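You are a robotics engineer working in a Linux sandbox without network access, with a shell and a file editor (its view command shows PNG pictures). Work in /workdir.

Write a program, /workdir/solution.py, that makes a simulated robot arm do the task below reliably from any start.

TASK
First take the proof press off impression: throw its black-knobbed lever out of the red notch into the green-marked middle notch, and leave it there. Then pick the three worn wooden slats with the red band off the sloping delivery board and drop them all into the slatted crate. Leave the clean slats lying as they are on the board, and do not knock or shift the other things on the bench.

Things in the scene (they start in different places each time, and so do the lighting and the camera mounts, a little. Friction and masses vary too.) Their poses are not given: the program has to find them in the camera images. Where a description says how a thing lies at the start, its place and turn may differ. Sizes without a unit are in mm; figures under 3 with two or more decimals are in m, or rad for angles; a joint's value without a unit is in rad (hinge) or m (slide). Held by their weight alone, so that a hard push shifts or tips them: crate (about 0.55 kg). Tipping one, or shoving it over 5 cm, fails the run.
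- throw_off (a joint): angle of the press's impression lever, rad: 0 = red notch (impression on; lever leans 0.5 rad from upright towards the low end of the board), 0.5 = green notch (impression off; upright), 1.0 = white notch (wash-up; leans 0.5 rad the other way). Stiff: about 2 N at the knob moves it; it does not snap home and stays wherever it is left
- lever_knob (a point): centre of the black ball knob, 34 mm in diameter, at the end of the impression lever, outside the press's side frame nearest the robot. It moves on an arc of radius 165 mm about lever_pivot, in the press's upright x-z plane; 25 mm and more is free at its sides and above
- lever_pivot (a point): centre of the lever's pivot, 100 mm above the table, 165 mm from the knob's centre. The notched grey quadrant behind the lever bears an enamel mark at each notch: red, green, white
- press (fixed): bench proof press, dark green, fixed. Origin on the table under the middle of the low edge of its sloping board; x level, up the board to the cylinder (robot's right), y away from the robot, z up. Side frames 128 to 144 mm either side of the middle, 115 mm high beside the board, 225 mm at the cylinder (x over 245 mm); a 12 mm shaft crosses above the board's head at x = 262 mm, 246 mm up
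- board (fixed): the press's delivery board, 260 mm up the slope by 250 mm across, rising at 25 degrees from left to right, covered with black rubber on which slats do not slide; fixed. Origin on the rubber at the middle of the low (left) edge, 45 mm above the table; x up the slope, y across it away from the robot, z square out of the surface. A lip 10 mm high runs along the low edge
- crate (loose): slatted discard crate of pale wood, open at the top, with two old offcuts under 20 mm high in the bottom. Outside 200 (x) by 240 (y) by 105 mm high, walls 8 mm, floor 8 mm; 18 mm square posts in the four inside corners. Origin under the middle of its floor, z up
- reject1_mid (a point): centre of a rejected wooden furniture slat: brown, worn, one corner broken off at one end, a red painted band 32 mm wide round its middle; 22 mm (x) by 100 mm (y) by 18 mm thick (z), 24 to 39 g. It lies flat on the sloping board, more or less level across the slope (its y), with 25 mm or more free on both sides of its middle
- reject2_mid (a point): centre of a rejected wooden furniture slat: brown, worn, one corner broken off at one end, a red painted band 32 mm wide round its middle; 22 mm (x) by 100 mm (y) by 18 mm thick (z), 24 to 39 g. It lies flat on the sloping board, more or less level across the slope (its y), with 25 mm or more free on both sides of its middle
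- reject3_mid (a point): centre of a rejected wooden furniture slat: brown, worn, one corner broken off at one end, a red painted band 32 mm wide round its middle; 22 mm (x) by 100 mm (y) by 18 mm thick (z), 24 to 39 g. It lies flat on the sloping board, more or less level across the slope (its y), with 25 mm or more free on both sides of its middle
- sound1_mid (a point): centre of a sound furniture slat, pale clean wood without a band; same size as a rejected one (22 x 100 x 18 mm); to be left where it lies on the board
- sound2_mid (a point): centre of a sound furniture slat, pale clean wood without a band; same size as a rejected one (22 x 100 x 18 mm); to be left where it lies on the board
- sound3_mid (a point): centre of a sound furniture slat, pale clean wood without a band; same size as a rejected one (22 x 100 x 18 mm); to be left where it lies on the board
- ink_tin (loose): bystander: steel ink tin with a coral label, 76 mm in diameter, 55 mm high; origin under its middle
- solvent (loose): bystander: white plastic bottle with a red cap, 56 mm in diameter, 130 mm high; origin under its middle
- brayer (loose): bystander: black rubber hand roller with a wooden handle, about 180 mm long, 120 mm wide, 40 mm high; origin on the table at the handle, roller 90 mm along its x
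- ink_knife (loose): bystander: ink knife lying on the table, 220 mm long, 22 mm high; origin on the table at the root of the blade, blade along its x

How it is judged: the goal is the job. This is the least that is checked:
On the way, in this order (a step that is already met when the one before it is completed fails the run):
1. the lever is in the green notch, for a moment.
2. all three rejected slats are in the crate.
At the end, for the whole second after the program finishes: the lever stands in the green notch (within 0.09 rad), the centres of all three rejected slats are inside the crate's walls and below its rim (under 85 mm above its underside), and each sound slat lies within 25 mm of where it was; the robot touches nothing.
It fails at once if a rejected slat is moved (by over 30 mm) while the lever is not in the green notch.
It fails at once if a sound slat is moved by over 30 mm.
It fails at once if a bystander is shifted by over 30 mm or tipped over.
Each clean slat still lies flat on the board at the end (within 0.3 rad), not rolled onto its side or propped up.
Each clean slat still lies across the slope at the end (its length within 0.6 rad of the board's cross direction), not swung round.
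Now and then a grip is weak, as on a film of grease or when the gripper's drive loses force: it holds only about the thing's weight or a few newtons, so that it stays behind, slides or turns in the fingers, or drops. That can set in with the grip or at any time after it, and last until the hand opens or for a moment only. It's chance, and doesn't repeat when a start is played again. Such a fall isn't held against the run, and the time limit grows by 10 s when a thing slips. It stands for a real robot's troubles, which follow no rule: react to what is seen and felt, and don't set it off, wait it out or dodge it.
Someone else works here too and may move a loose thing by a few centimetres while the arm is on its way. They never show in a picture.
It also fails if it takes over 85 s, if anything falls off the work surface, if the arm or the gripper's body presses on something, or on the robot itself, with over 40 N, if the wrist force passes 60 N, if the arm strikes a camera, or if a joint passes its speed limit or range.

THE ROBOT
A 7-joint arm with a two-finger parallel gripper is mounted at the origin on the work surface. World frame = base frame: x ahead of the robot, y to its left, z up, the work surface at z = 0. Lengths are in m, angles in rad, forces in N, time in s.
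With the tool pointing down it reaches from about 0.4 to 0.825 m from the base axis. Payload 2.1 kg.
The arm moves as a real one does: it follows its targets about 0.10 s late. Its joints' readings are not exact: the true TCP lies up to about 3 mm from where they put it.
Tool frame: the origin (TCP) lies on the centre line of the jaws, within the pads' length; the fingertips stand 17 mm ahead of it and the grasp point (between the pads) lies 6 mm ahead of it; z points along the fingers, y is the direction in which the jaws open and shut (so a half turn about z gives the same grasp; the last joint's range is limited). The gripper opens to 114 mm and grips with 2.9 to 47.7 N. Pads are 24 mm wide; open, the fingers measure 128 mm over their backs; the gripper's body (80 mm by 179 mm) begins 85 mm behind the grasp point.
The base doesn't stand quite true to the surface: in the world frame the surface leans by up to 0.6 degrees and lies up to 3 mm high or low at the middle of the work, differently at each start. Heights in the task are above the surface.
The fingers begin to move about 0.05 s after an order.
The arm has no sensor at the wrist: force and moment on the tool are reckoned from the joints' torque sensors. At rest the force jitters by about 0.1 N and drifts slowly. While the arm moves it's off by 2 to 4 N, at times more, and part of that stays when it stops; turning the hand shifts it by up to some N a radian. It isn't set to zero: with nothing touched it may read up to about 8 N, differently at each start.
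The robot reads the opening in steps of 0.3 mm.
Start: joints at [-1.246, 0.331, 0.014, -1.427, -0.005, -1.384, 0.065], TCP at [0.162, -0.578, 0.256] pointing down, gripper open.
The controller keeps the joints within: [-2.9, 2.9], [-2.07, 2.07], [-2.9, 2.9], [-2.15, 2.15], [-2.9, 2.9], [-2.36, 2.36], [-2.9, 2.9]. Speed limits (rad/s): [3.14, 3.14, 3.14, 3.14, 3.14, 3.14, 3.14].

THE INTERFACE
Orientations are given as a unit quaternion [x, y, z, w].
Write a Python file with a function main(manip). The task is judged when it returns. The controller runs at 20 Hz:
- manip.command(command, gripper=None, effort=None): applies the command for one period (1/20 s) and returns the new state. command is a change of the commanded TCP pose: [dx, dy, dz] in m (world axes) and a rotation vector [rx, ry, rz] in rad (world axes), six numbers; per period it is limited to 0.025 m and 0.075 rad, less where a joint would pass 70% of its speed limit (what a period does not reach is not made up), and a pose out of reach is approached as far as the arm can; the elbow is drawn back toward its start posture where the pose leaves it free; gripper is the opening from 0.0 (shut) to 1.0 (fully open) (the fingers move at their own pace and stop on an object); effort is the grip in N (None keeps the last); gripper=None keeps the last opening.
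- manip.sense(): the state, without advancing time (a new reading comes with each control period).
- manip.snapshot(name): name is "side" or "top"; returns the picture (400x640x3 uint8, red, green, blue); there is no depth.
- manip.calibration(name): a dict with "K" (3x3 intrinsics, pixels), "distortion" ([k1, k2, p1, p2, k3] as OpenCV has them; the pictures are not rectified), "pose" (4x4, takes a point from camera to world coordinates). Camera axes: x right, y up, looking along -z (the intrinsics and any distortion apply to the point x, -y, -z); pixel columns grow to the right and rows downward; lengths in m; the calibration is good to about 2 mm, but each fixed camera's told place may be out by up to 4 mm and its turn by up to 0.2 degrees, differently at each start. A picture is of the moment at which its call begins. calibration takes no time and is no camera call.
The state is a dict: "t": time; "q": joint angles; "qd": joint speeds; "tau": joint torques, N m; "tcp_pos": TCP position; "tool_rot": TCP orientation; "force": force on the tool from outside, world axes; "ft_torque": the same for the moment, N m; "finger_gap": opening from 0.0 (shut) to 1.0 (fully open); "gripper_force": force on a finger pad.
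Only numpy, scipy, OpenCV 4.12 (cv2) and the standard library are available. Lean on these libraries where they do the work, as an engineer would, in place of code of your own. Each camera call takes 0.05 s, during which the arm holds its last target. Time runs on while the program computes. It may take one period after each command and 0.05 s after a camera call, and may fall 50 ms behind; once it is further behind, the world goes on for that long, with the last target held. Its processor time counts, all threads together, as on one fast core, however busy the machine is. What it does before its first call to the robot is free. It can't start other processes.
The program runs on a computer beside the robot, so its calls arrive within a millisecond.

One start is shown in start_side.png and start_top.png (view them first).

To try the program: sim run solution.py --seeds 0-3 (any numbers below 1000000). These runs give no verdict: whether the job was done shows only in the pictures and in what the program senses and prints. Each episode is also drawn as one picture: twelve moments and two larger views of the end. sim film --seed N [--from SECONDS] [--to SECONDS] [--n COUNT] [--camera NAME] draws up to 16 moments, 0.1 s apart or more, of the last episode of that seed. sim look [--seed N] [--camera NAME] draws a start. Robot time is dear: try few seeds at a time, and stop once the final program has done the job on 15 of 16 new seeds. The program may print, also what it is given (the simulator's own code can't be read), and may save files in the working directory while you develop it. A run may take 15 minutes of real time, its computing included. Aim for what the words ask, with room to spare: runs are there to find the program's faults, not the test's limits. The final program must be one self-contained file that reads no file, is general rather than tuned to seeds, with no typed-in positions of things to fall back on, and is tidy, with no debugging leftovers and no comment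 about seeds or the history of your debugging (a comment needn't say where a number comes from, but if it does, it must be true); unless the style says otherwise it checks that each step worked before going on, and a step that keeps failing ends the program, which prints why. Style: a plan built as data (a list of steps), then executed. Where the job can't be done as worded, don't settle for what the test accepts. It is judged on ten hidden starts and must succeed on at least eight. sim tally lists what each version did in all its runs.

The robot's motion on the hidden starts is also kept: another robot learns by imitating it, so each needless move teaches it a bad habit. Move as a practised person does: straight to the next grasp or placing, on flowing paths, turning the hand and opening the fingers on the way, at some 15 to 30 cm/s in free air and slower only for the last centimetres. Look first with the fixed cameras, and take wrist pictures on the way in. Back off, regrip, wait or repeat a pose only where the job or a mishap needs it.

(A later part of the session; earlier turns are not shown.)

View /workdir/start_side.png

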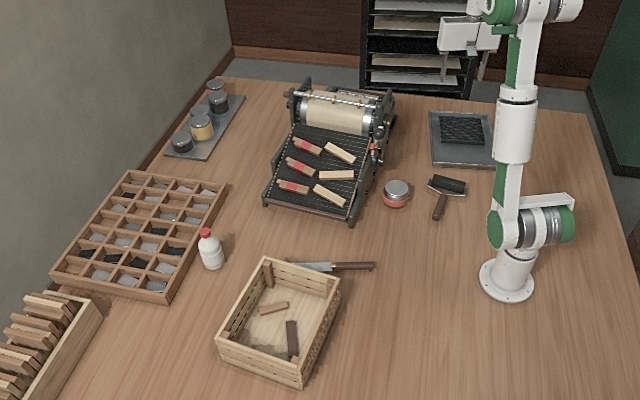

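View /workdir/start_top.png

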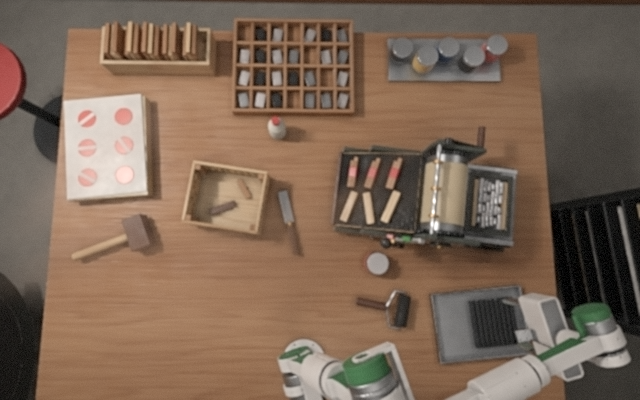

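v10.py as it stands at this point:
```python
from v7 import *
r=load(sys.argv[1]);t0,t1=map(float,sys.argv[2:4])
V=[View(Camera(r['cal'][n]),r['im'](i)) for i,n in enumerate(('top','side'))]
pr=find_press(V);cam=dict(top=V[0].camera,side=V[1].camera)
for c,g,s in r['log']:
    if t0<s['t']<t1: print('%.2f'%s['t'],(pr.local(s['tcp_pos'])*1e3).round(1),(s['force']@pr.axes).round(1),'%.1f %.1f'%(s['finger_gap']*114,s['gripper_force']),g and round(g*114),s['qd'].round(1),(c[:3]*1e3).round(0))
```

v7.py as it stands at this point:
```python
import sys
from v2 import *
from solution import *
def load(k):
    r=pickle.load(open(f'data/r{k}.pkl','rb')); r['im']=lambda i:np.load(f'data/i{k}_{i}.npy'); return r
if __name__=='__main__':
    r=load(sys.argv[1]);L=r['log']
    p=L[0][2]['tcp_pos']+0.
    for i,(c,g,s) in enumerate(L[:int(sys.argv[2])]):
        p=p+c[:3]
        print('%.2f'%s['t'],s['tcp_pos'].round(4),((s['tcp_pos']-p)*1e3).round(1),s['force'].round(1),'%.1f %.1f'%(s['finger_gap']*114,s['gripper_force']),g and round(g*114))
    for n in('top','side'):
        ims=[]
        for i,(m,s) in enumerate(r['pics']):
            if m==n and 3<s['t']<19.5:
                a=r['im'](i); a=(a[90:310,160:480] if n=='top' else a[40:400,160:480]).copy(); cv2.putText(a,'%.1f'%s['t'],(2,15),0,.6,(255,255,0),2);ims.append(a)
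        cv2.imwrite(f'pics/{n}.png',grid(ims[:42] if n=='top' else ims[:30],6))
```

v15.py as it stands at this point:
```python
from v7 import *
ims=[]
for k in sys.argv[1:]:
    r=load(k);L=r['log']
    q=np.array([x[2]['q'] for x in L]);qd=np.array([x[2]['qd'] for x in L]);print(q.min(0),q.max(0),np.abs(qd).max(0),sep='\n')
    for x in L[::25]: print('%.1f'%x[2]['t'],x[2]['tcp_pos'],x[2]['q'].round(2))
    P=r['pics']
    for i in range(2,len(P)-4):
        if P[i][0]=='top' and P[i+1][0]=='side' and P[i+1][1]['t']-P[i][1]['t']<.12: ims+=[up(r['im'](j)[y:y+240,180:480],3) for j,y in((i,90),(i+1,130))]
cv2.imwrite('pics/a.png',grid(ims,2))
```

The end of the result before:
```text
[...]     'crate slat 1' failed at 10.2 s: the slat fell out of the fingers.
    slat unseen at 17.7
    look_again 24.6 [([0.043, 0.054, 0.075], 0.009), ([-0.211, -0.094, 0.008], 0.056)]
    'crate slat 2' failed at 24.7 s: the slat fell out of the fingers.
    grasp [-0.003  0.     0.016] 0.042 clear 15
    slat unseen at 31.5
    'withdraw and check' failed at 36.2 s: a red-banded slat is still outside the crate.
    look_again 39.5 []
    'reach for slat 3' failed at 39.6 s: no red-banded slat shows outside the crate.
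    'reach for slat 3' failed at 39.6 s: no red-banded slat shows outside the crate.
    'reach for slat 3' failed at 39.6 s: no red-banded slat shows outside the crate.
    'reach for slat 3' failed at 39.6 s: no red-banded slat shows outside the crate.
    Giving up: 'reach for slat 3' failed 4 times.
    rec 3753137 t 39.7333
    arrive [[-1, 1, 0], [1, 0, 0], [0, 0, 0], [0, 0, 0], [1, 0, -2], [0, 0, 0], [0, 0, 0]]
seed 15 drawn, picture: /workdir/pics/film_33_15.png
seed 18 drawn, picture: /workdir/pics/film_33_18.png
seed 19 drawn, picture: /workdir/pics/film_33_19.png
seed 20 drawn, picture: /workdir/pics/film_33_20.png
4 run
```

```bash
cd /workdir; python3 v10.py 3598616 17.2 20.3 | cut -c1-100; echo; python3 v10.py 3549520 13.9 18 | cut -c1-80 | awk 'NR%2'; sed -i "s/    q=np.array.*//; s/    for x in L\[::25.*//; s/,3) for j,y/,2) for j,y/; s/grid(ims,2)/grid(ims,4)/; s/y:y+240,180:480/y:y+240,190:430/" v15.py; python3 v15.py 3549520 3598616 3759603 3753137; sim film --seed 18 --from 17.5 --to 20.5; cp pics/$(ls -t pics | head -1) pics/x.png
```

View /workdir/pics/a.png

View /workdir/pics/x.png

```text
17.22 [-128.1  -59.5  196. ] [6.  1.8 1.5] 41.9 0.0 42 [ 0.  -0.3 -0.1 -0.4 -0.2  0.3 -0.8] [-4. -5.
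17.27 [-122.5  -63.3  196. ] [ 4.7  2.3 -0.2] 41.9 0.0 42 [ 0.  -0.3 -0.1 -0.4 -0.2  0.3 -0.8] [-4. 
17.32 [-117.1  -67.2  196. ] [5.7 2.5 1. ] 41.9 0.0 42 [ 0.  -0.3 -0.1 -0.4 -0.1  0.3 -0.8] [-4. -5.
17.37 [-111.7  -71.1  196. ] [3.7 3.6 0.5] 41.9 0.0 42 [ 0.  -0.3 -0.1 -0.4 -0.1  0.3 -0.8] [-4. -5.
17.42 [-106.3  -75.   195.9] [6.7 3.2 1.9] 41.9 0.0 42 [ 0.  -0.3 -0.1 -0.4 -0.1  0.3 -0.9] [-4. -5.
17.47 [-100.9  -78.8  195.5] [5.8 3.2 0. ] 41.9 0.0 42 [ 0.  -0.3 -0.1 -0.4 -0.1  0.3 -0.9] [-4. -6.
17.52 [-95.4 -82.5 194.8] [4.2 3.9 2.5] 41.9 0.0 42 [ 0.  -0.3 -0.1 -0.4 -0.1  0.4 -0.9] [-3. -6. -2
17.57 [-89.9 -86.1 193.6] [6.5 3.6 0.3] 41.9 0.0 42 [ 0.  -0.3 -0.1 -0.4 -0.1  0.4 -0.9] [-3. -6. -2
17.62 [-84.5 -89.4 191.7] [5.4 3.3 2. ] 41.9 0.0 42 [ 0.  -0.3 -0.1 -0.4 -0.1  0.4 -0.9] [-3. -6. -3
17.67 [-79.2 -92.4 189.1] [5.9 3.  2.7] 41.9 0.0 42 [ 0.  -0.2 -0.2 -0.4 -0.1  0.5 -0.9] [-2. -5. -4
17.72 [-74.2 -94.9 185.6] [6.2 2.5 1.2] 41.9 0.0 42 [ 0.  -0.2 -0.2 -0.4 -0.1  0.5 -0.9] [-1. -5. -5
17.77 [-69.5 -96.7 181.1] [5.7 3.5 2.7] 41.9 0.0 42 [ 0.1 -0.1 -0.2 -0.4 -0.1  0.6 -0.9] [-0. -4. -6
17.82 [-65.  -97.7 175.5] [6.9 4.6 2.3] 41.9 0.0 42 [-0.  -0.  -0.2 -0.4 -0.1  0.6 -0.9] [ 1. -4. -7
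17.87 [-60.6 -97.6 169.2] [6.7 4.5 3.5] 41.9 0.0 42 [ 0.   0.  -0.2 -0.4 -0.1  0.7 -0.9] [ 2. -3. -8
17.92 [-56.3 -96.6 162.7] [6.1 2.1 2.2] 41.9 0.0 42 [ 0.1  0.1 -0.4 -0.3 -0.1  0.7 -0.9] [ 2. -2. -8
17.97 [-52.2 -94.6 155.2] [4.6 4.6 2.7] 41.9 0.0 42 [ 0.3  0.2 -0.5 -0.3 -0.1  0.7 -0.9] [ 3. -1. -9
18.02 [-48.4 -92.1 146.8] [7.2 3.4 2.3] 41.9 0.0 42 [ 0.5  0.3 -0.7 -0.2 -0.   0.8 -0.9] [  4.  -1. 
18.07 [-45.4 -88.4 137.7] [8.  4.  2.7] 41.9 0.0 42 [ 0.8  0.5 -1.  -0.1  0.1  0.8 -1.1] [  5.  -1. 
18.12 [-44.9 -84.3 127.3] [9.1 4.3 3.5] 41.9 0.0 42 [ 0.9  0.6 -1.1 -0.1  0.3  0.9 -1.1] [  5.  -1. 
18.17 [-45.1 -79.8 115.9] [6.  3.8 1.2] 41.9 0.0 42 [ 0.8  0.7 -1.  -0.   0.4  0.9 -1.1] [  5.  -1. 
18.22 [-46.6 -75.1 103.9] [6.8 2.7 2.7] 41.9 0.0 42 [ 0.6  0.7 -0.8 -0.   0.6  0.9 -1.1] [  5.  -1. 
18.27 [-47.9 -70.6  92.4] [5.5 4.9 1.9] 41.9 0.0 42 [ 0.2  0.6 -0.4 -0.   0.5  0.8 -0.9] [ 4. -1. -9
18.32 [-47.1 -66.3  81.9] [6.6 5.1 2. ] 41.9 0.0 42 [-0.   0.5 -0.2 -0.   0.4  0.6 -0.6] [ 3. -1. -8
18.37 [-45.9 -62.4  73. ] [ 6.2 -0.8 12.3] 41.9 5.2 42 [-0.1  0.4 -0.   0.   0.2  0.6 -0.6] [ 3. -0.
18.42 [-46.5 -53.6  69.1] [ 6.2 12.2  5. ] 41.9 0.4 42 [-0.1  0.3  0.   0.1  0.2  0.2 -0.1] [ 2. -0.
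18.47 [-46.7 -51.   63.9] [ 5.7  4.6 12.8] 41.9 2.7 42 [-0.1  0.2  0.1  0.1  0.   0.4 -0.3] [ 1. -0.
18.52 [-46.3 -48.2  60.2] [6.1 8.5 6.6] 41.9 1.1 42 [-0.1  0.2  0.1 -0.   0.1  0.  -0.1] [ 1. -0. -3
18.57 [-44.4 -53.   53.3] [7.4 0.3 2.8] 41.9 0.0 42 [-0.1  0.2  0.1 -0.1 -0.  -0.1 -0.2] [ 1. -0. -3
18.62 [-43.7 -52.4  49.2] [5.7 5.1 3.6] 41.9 0.0 42 [-0.1  0.2  0.1  0.   0.   0.2  0.1] [ 1. -0. -3
18.67 [-43.3 -50.8  46.2] [6.8 4.8 3. ] 41.9 0.1 42 [-0.1  0.2  0.1 -0.   0.1  0.1 -0.1] [ 1. -0. -3
18.72 [-42.8 -49.8  43. ] [6.  4.1 2.4] 41.9 0.1 42 [-0.1  0.2  0.1  0.   0.1  0.2 -0. ] [ 1. -0. -3
18.77 [-42.5 -48.6  39.9] [6.6 3.2 1.1] 41.9 0.0 42 [-0.1  0.1  0.1 -0.   0.   0.2 -0. ] [ 1. -0. -3
18.82 [-42.1 -47.7  36.7] [5.2 4.6 3.2] 41.9 0.0 42 [-0.1  0.1  0.1  0.   0.   0.1 -0. ] [ 1. -0. -3
18.87 [-41.8 -46.7  33.6] [5.4 5.  2.6] 41.9 0.0 42 [-0.1  0.1  0.1 -0.   0.   0.1 -0. ] [ 1. -0. -2
18.92 [-41.3 -46.   30.7] [4.7 5.3 2.3] 41.9 0.0 42 [-0.1  0.1  0.1  0.   0.   0.1 -0. ] [ 0. -0. -1
18.97 [-41.1 -45.7  29.5] [ 2.5 -0.7 16.8] 41.9 6.8 None [ 0.1  0.  -0.  -0.  -0.1  0.1 -0.1] [0. 0.
19.02 [-41.3 -45.7  29.4] [ 2.2 -3.6 23.3] 41.9 9.8 None [-0.  -0.   0.  -0.  -0.   0.   0.3] [0. 0.
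19.07 [-41.2 -45.7  29.4] [ 2.8 -3.6 22.1] 41.9 9.6 0.0 [ 0.  -0.   0.  -0.   0.   0.  -0.1] [0. 0. 
19.12 [-41.3 -46.9  28.8] [ 2.9 -7.  22.1] 39.1 9.9 0.0 [ 0.  -0.   0.  -0.   0.1 -0.1 -0. ] [0. 0. 
19.17 [-41.6 -49.   27.7] [  1.  -12.7  23.5] 33.6 10.9 0.0 [ 0.  -0.   0.  -0.   0.  -0.1  0. ] [0.
19.22 [-42.  -51.4  26.4] [  0.1 -18.7  29.1] 27.6 13.5 0.0 [ 0.  -0.   0.  -0.   0.  -0.1  0.1] [0.
19.27 [-42.5 -54.1  25. ] [ -1.3 -24.1  34.7] 21.0 16.6 0.0 [ 0.  -0.   0.  -0.   0.  -0.1  0. ] [0.
19.32 [-42.8 -55.4  24.4] [ -0.4 -24.9  37.1] 17.8 28.4 0.0 [-0. -0. -0.  0.  0.  0. -0.] [0. 0. 0.]
19.37 [-42.8 -55.5  24.4] [ -0.  -24.4  36.8] 17.8 28.3 0.0 [-0. -0. -0. -0.  0.  0.  0.] [0. 0. 0.]
19.42 [-42.8 -55.5  24.4] [  0.7 -23.8  35.6] 17.8 27.9 None [ 0. -0. -0. -0. -0.  0. -0.] [-0.  0. 
19.47 [-42.9 -55.5  24.5] [  3.4 -19.   27.1] 17.8 24.9 None [ 0. -0. -0. -0. -0.  0. -0.] [-1.  0. 
19.52 [-42.8 -50.3  26.9] [ 6.6  5.  -1.2] 17.8 19.6 None [-0.1 -0.  -0.   0.1 -0.1  0.2 -0. ] [-2. 
19.57 [-40.9 -48.8  30.6] [8.2 5.7 1.3] 17.8 19.6 None [ 0.2 -0.1 -0.1  0.   0.  -0.4 -0.1] [-2.  0.
19.62 [-40.8 -51.   33.9] [8.4 1.7 0.6] 17.8 19.6 None [ 0.2 -0.1 -0.2  0.   0.1  0.1 -0.1] [  2.  -
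19.67 [-42.5 -49.4  33.9] [7.6 4.6 2.3] 17.8 19.6 None [ 0.1  0.2 -0.1  0.   0.3  0.1 -0.2] [0. 0. 0
19.72 [-41.9 -50.3  30.8] [6.  4.2 0.2] 17.8 19.6 0.0 [ 0.   0.1 -0.1  0.   0.1  0.1 -0.1] [0. 0. 0.
19.77 [-41.5 -49.1  30.3] [4.8 4.3 0.5] 17.8 19.6 0.0 [ 0.  0. -0. -0.  0.  0. -0.] [0. 0. 0.]
19.82 [-40.7 -49.5  29.8] [4.1 4.  0.9] 17.8 19.6 0.0 [-0.  0. -0.  0.  0.  0. -0.] [0. 0. 0.]
19.87 [-40.2 -48.9  30. ] [4.4 5.1 2.2] 17.8 19.6 0.0 [-0.  0. -0. -0.  0.  0. -0.] [0. 0. 0.]
19.92 [-39.8 -49.1  30. ] [5.3 4.5 2.1] 17.8 19.6 None [ 0. -0. -0. -0.  0.  0. -0.] [-0.  0.  1.]
19.97 [-40.  -49.   30.2] [4.4 5.8 1.7] 17.8 19.6 None [ 0.1 -0.  -0.   0.  -0.  -0.   0. ] [-1.  0.
20.02 [-40.1 -50.3  30.6] [5.1 6.2 0.6] 17.8 19.6 None [ 0.1 -0.1 -0.1 -0.   0.  -0.1  0. ] [-2.  0.
20.07 [-40.5 -51.5  33.3] [7.7 5.9 0.7] 17.8 19.6 None [ 0.2 -0.2 -0.2  0.  -0.  -0.2  0. ] [-2.  0.
20.12 [-41.  -53.6  37.8] [ 6.1  5.5 -0.6] 17.8 19.6 None [ 0.3 -0.2 -0.2 -0.  -0.  -0.3  0.1] [-3. 
20.17 [-41.6 -56.   44.1] [ 6.2  6.3 -1.7] 17.8 19.6 None [ 0.4 -0.3 -0.3  0.  -0.1 -0.3  0.1] [-4. 
20.22 [-42.3 -59.2  52. ] [ 7.2  4.9 -1.6] 17.8 19.6 None [ 0.4 -0.4 -0.3 -0.  -0.2 -0.4  0.2] [-4. 
20.27 [-43.1 -63.2  61.3] [ 4.7  5.9 -0.7] 17.8 19.6 None [ 0.4 -0.5 -0.3  0.  -0.2 -0.5  0.2] [-5. 

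13.93 [151.3  64.6 142.6] [ 0.1 -4.   0.9] 41.9 0.0 42 [ 0.   0.  -0.  -0.1  0. 
14.03 [152.4  64.4 140. ] [ 0.5 -3.1  0.3] 41.9 0.0 None [ 0.  0. -0. -0. -0.  0
14.18 [152.5  64.5 140. ] [ 1.1 -4.  -0.2] 39.1 0.0 0.0 [ 0.  0. -0. -0.  0.  0.
14.28 [152.8  64.3 139.8] [ 1.3 -4.   0.2] 27.3 0.0 0.0 [-0.  0. -0.  0.  0. -0.
14.38 [153.3  64.2 139.9] [ 0.8 -4.   0.7] 22.1 19.9 0.0 [ 0. -0. -0. -0.  0.  0
14.48 [153.3  64.1 139.9] [ 1.3 -3.1  0.2] 22.1 19.9 None [ 0.  0. -0. -0.  0. -
14.58 [152.4  61.9 141. ] [ 0.3 -3.1 -0.8] 22.1 2.6 None [ 0.  -0.   0.   0.1  0
14.68 [150.   61.8 150.5] [ 2.9 -4.3 -1. ] 21.8 2.1 None [ 0.1 -0.1 -0.   0.2  0
14.78 [141.4  62.1 167.9] [ 2.9 -1.1 -0.6] 3.4 0.0 None [ 0.2 -0.1  0.   0.2  0.
14.88 [127.8  61.2 182.2] [ 3.9 -5.1  0.5] 0.6 0.0 None [ 0.2 -0.1  0.   0.1  0.
14.98 [118.9  60.7 188.4] [ 2.5 -2.1 -1.4] 3.4 0.0 42 [ 0.  -0.  -0.   0.1  0.  
15.08 [118.7  60.4 193.5] [ 1.7 -1.9 -2. ] 15.2 0.0 42 [ 0.  -0.   0.   0.1  0. 
15.18 [117.9  61.9 204.7] [ 1.  -4.8 -2.4] 28.4 0.0 42 [ 0.  -0.   0.   0.2  0. 
15.28 [116.3  63.9 216.4] [ 1.6 -3.1 -0.3] 39.6 0.0 42 [ 0.  -0.   0.   0.2  0. 
15.43 [115.3  64.3 221.4] [ 1.8 -1.8 -0.3] 41.9 0.0 42 [ 0.  0. -0.  0.  0. -0. 
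15.58 [114.3  63.7 223.3] [ 3.1 -2.6 -1.9] 41.9 0.0 42 [ 0.  -0.   0.   0.1  0. 
15.68 [112.1  63.6 233.9] [ 3.9 -3.  -1.9] 41.9 0.0 42 [ 0.1 -0.   0.   0.3  0. 
15.78 [101.4  64.4 250.1] [ 3.6 -3.3  1.8] 41.9 0.0 42 [ 0.2 -0.   0.   0.2 -0. 
15.88 [ 83.3  64.4 246. ] [ 3.2 -3.6  1.6] 41.9 0.0 42 [ 0.3  0.1 -0.  -0.2  0. 
15.98 [ 68.4  62.9 222.9] [ 0.8 -3.9  2.8] 41.9 0.0 42 [ 0.1  0.1 -0.1 -0.4  0. 
16.08 [ 67.6  61.7 197.1] [-0.7 -3.4  3. ] 41.9 0.0 42 [ 0.1  0.2 -0.1 -0.4  0. 
16.18 [ 72.7  61.  173.3] [ 0.  -1.8  0.9] 41.9 0.0 42 [-0.   0.1 -0.1 -0.3 -0. 
16.28 [ 78.3  60.7 155.9] [ 0.9 -3.2  0.9] 41.9 0.0 42 [-0.   0.1 -0.  -0.2 -0. 
16.38 [ 83.6  60.3 144.6] [-0.7 -3.8  0.2] 41.9 0.0 42 [-0.   0.1 -0.  -0.1 -0. 
16.48 [ 88.4  59.9 137.1] [ 1.  -4.4  0.5] 41.9 0.0 42 [-0.   0.1 -0.  -0.1 -0. 
16.58 [ 92.3  59.5 130.5] [ 2.2 -4.1  0.4] 41.9 0.0 42 [-0.   0.1 -0.  -0.1 -0. 
16.68 [ 95.8  59.2 124.2] [ 0.5 -3.6  2.3] 41.9 0.0 42 [-0.   0.  -0.  -0.1 -0. 
16.78 [ 99.   58.8 118.5] [ 0.6 -2.1  1.1] 41.9 0.0 42 [-0.   0.  -0.  -0.1 -0. 
16.88 [101.1  58.5 115.7] [ 1.6 -1.5  0.9] 41.9 0.0 None [-0.  0. -0. -0. -0.  0
17.03 [101.8  58.8 115.6] [ 1.6 -1.9  0.8] 39.1 0.0 0.0 [ 0. -0. -0. -0. -0.  0.
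17.13 [101.2  58.8 115.6] [ 1.8 -2.4  0.4] 27.3 0.0 0.0 [0. 0. 0. 0. 0. 0. 0.] [
17.23 [100.6  58.8 115.5] [ 1.  -2.3  0.4] 22.1 19.9 0.0 [-0. -0.  0.  0.  0. -0
17.33 [100.8  58.8 115.6] [ 1.4 -2.3 -0.6] 22.1 19.9 None [ 0.  0. -0.  0.  0. -
17.43 [100.8  56.2 116.5] [ 2.5 -3.3 -1.3] 22.1 2.3 None [ 0.  -0.   0.   0.1  0
17.53 [ 99.   56.1 126.4] [ 1.9 -3.  -1.3] 22.1 1.8 None [ 0.  -0.1 -0.   0.2 -0
17.63 [ 91.1  57.2 144.6] [ 1.5 -2.6 -0.7] 4.0 0.0 None [ 0.1 -0.1  0.   0.3  0.
17.73 [ 80.4  57.9 161.3] [ 2.3 -2.2  0.6] 0.6 0.0 None [ 0.1 -0.1  0.1  0.2  0.
17.83 [ 74.5  57.9 168.7] [ 0.4 -3.9 -0.4] 3.4 0.0 42 [ 0.  -0.   0.   0.1  0.  
17.93 [ 73.3  57.3 173.5] [ 1.8 -3.  -1.4] 15.2 0.0 42 [ 0.  -0.   0.   0.1  0. 
picture: /workdir/pics/part_3_18.png
```

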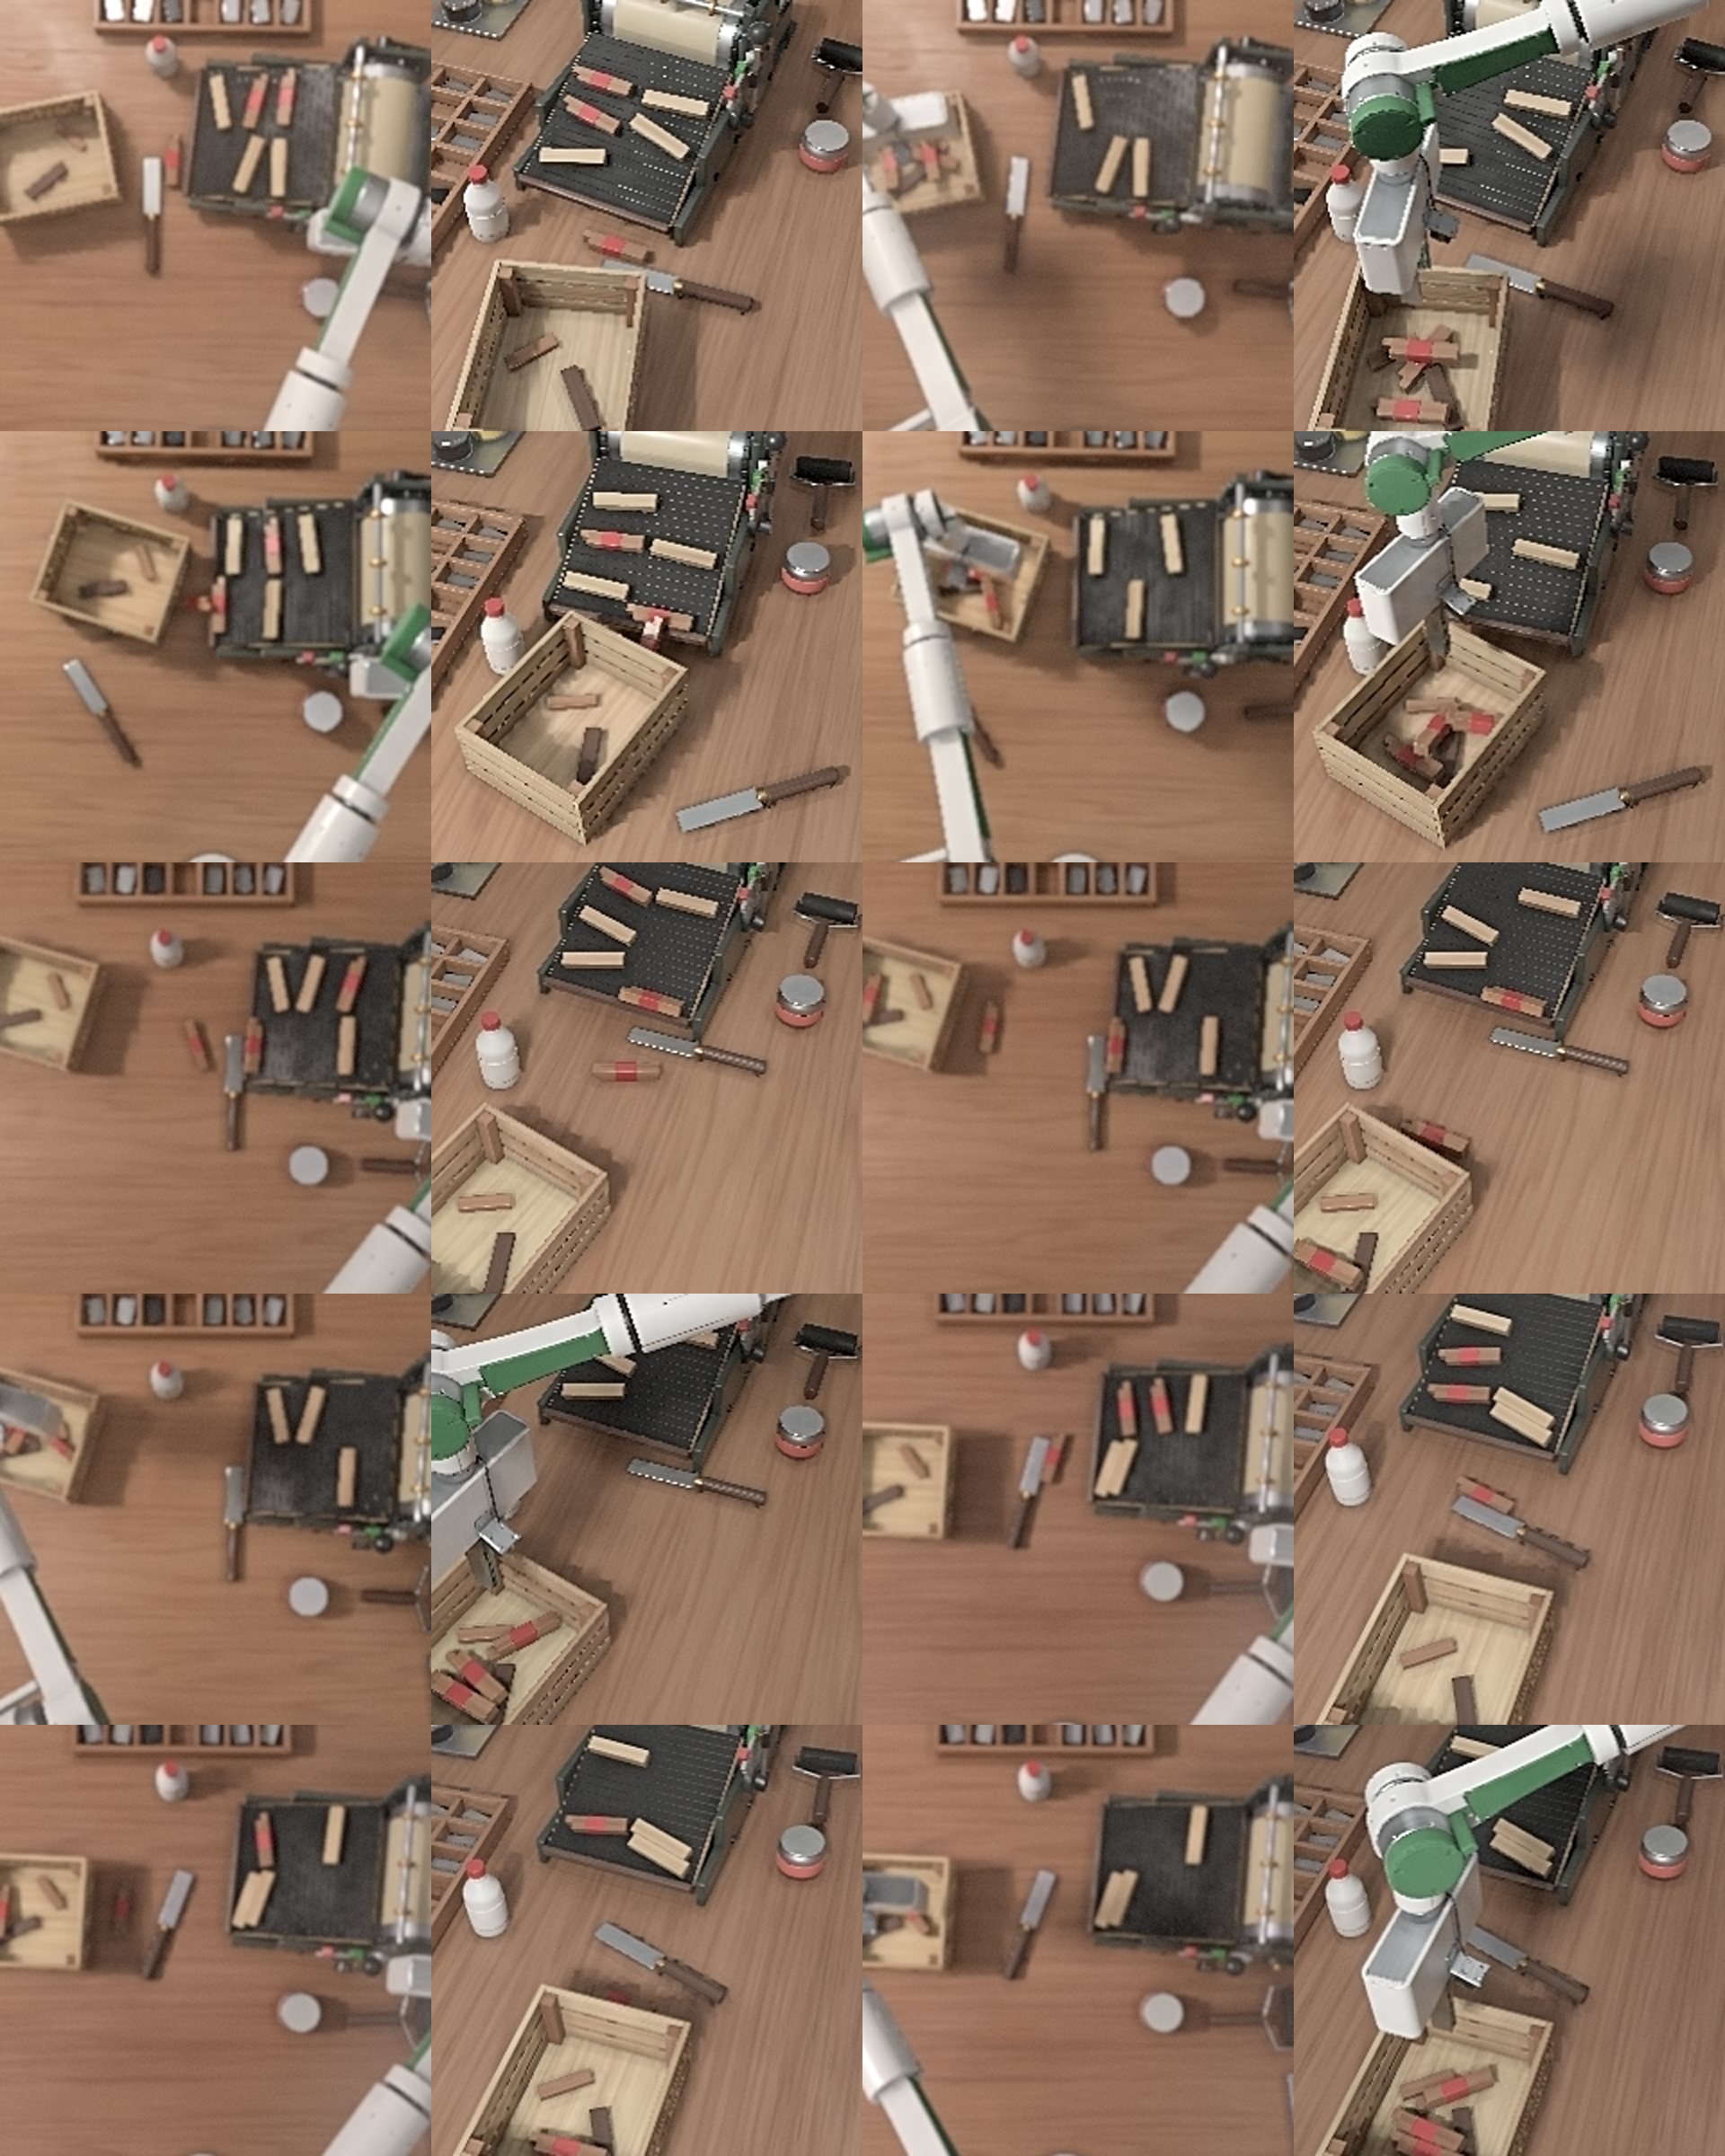

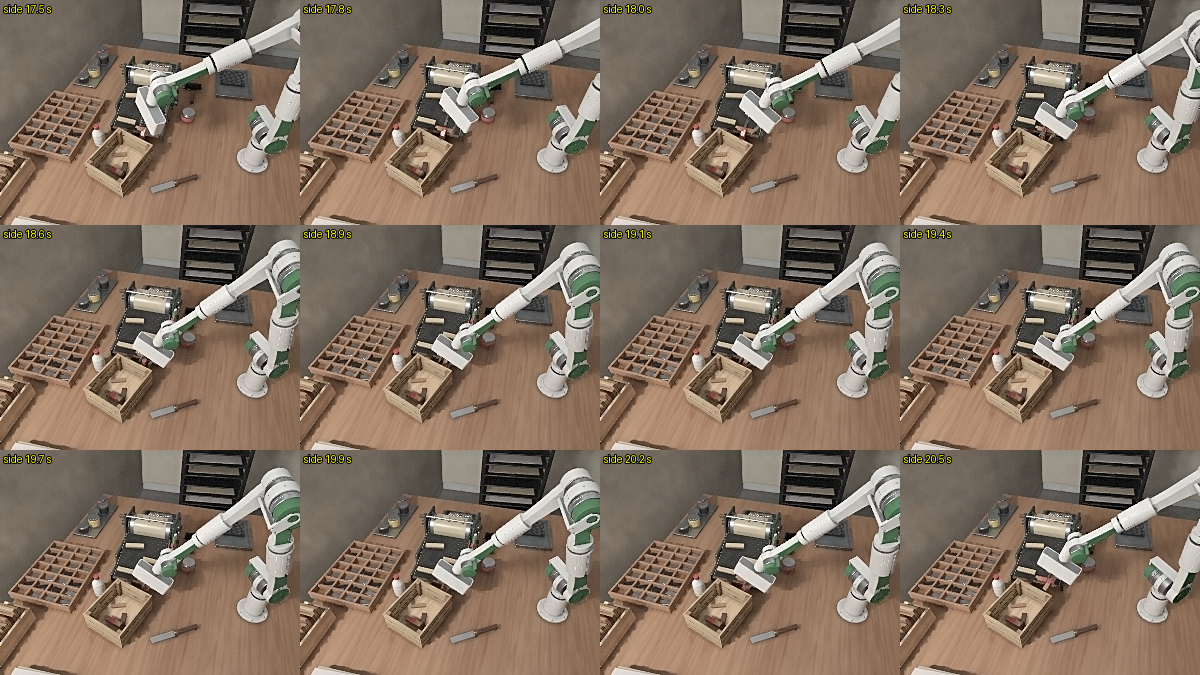

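```bash
cd /workdir; cat > v17.py <<'E'
from v7 import *
import copy
ims=[]
for k in '3655081 3872444 3549520 3598616 3759603 3753137'.split():
    r=load(k);P=r['pics']
    V0=[View(Camera(r['cal'][n]),r['im'](i)) for i,n in enumerate(('top','side'))]
    p=find_press(V0);b=p.child(BOARD_IN_PRESS);c=find_crate(V0,p);other=[x for x in V0[0].red_rays() if not hits_board(b,V0[0].eye,x)]
    for i in range(2,len(P)-2):
        if P[i][0]=='top' and P[i+1][0]=='side' and P[i+1][1]['t']-P[i][1]['t']<.12:
            V=[View(V0[j].camera,r['im'](i+j)) for j in(0,1)]
            S=find_rejects_on_bench(V[0],b,c,other);B=find_rejects_on_board(V,p,(0,.009,.018))
            print(k,'%.1f'%P[i][1]['t'],'board',[(b.local(s.origin).round(3).tolist(),[round(float(Q.score(v,s)),2) for v in V for Q in(BAND,SLAT_ON_BOARD)]) for s in B],'bench',[(p.local(s.origin).round(3).tolist(),round(float(BAND.score(V[0],s)),2)) for s in S])
            for s in S:
                X,Y=np.meshgrid(span(.08,.001),span(.08,.001));G=s.world(np.dstack([X,Y,0*X+.005]))
                a=cv2.remap(r['im'](i),V[0].camera.project(G).astype(np.float32),None,cv2.INTER_CUBIC)
                d=V[0].sample(G)-V0[0].sample(G)
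                row=[a]+[np.dstack([np.clip(128+d[...,j]*g,0,255)]*3).astype(np.uint8) for j,g in((0,150),(1,200),(2,200))]
                for x in row[:1]: x[30:131:5,[69,91]]=(0,255,255)
                ims.append(up(np.hstack(row),1.4))
cv2.imwrite('pics/a.png',grid(ims,2))
E
python3 v17.py
```

View /workdir/pics/a.png

```text
3655081 9.7 board [([0.044, 0.057, 0.009], [0.37, 0.6, 0.71, 0.73]), ([0.113, 0.064, 0.009], [0.33, 0.61, 0.69, 0.74])] bench [([-0.113, -0.186, 0.007], 0.59)]
3655081 27.8 board [] bench []
3872444 11.1 board [([0.178, 0.054, 0.009], [0.73, 0.65, 0.77, 0.7]), ([0.115, 0.058, 0.009], [0.7, 0.65, 0.76, 0.76])] bench [([-0.144, -0.035, 0.007], 0.6)]
3872444 28.9 board [] bench []
3549520 11.5 board [([0.179, 0.064, 0.009], [0.46, 0.53, 0.69, 0.71]), ([0.122, 0.058, 0.009], [0.54, 0.52, 0.68, 0.75])] bench [([-0.044, -0.053, 0.01], 0.62)]
3549520 33.6 board [] bench []
3598616 10.3 board [([0.117, 0.057, 0.009], [0.37, 0.63, 0.75, 0.76]), ([0.012, -0.047, 0.009], [0.63, 0.58, 0.62, 0.64])] bench [([-0.054, -0.034, 0.01], 0.54)]
3598616 27.2 board [] bench []
3759603 10.6 board [([0.186, 0.06, 0.009], [0.67, 0.71, 0.73, 0.8]), ([0.009, -0.057, 0.009], [0.7, 0.42, 0.8, 0.65])] bench [([-0.106, -0.062, 0.007], 0.57)]
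3759603 25.7 board [([0.009, -0.056, 0.009], [0.7, 0.42, 0.79, 0.65])] bench [([-0.241, -0.04, 0.007], 0.59)]
3759603 37.0 board [] bench []
3753137 10.0 board [([0.118, 0.06, 0.009], [0.68, 0.69, 0.73, 0.69]), ([0.052, 0.054, 0.009], [0.58, 0.66, 0.72, 0.71])] bench [([-0.084, -0.04, 0.008], 0.67)]
3753137 24.6 board [([0.052, 0.054, 0.009], [0.58, 0.67, 0.72, 0.71])] bench [([-0.211, -0.094, 0.008], 0.59)]
3753137 36.1 board [] bench [([-0.581, -0.193, 0.008], 0.2)]
3753137 39.5 board [] bench []
```

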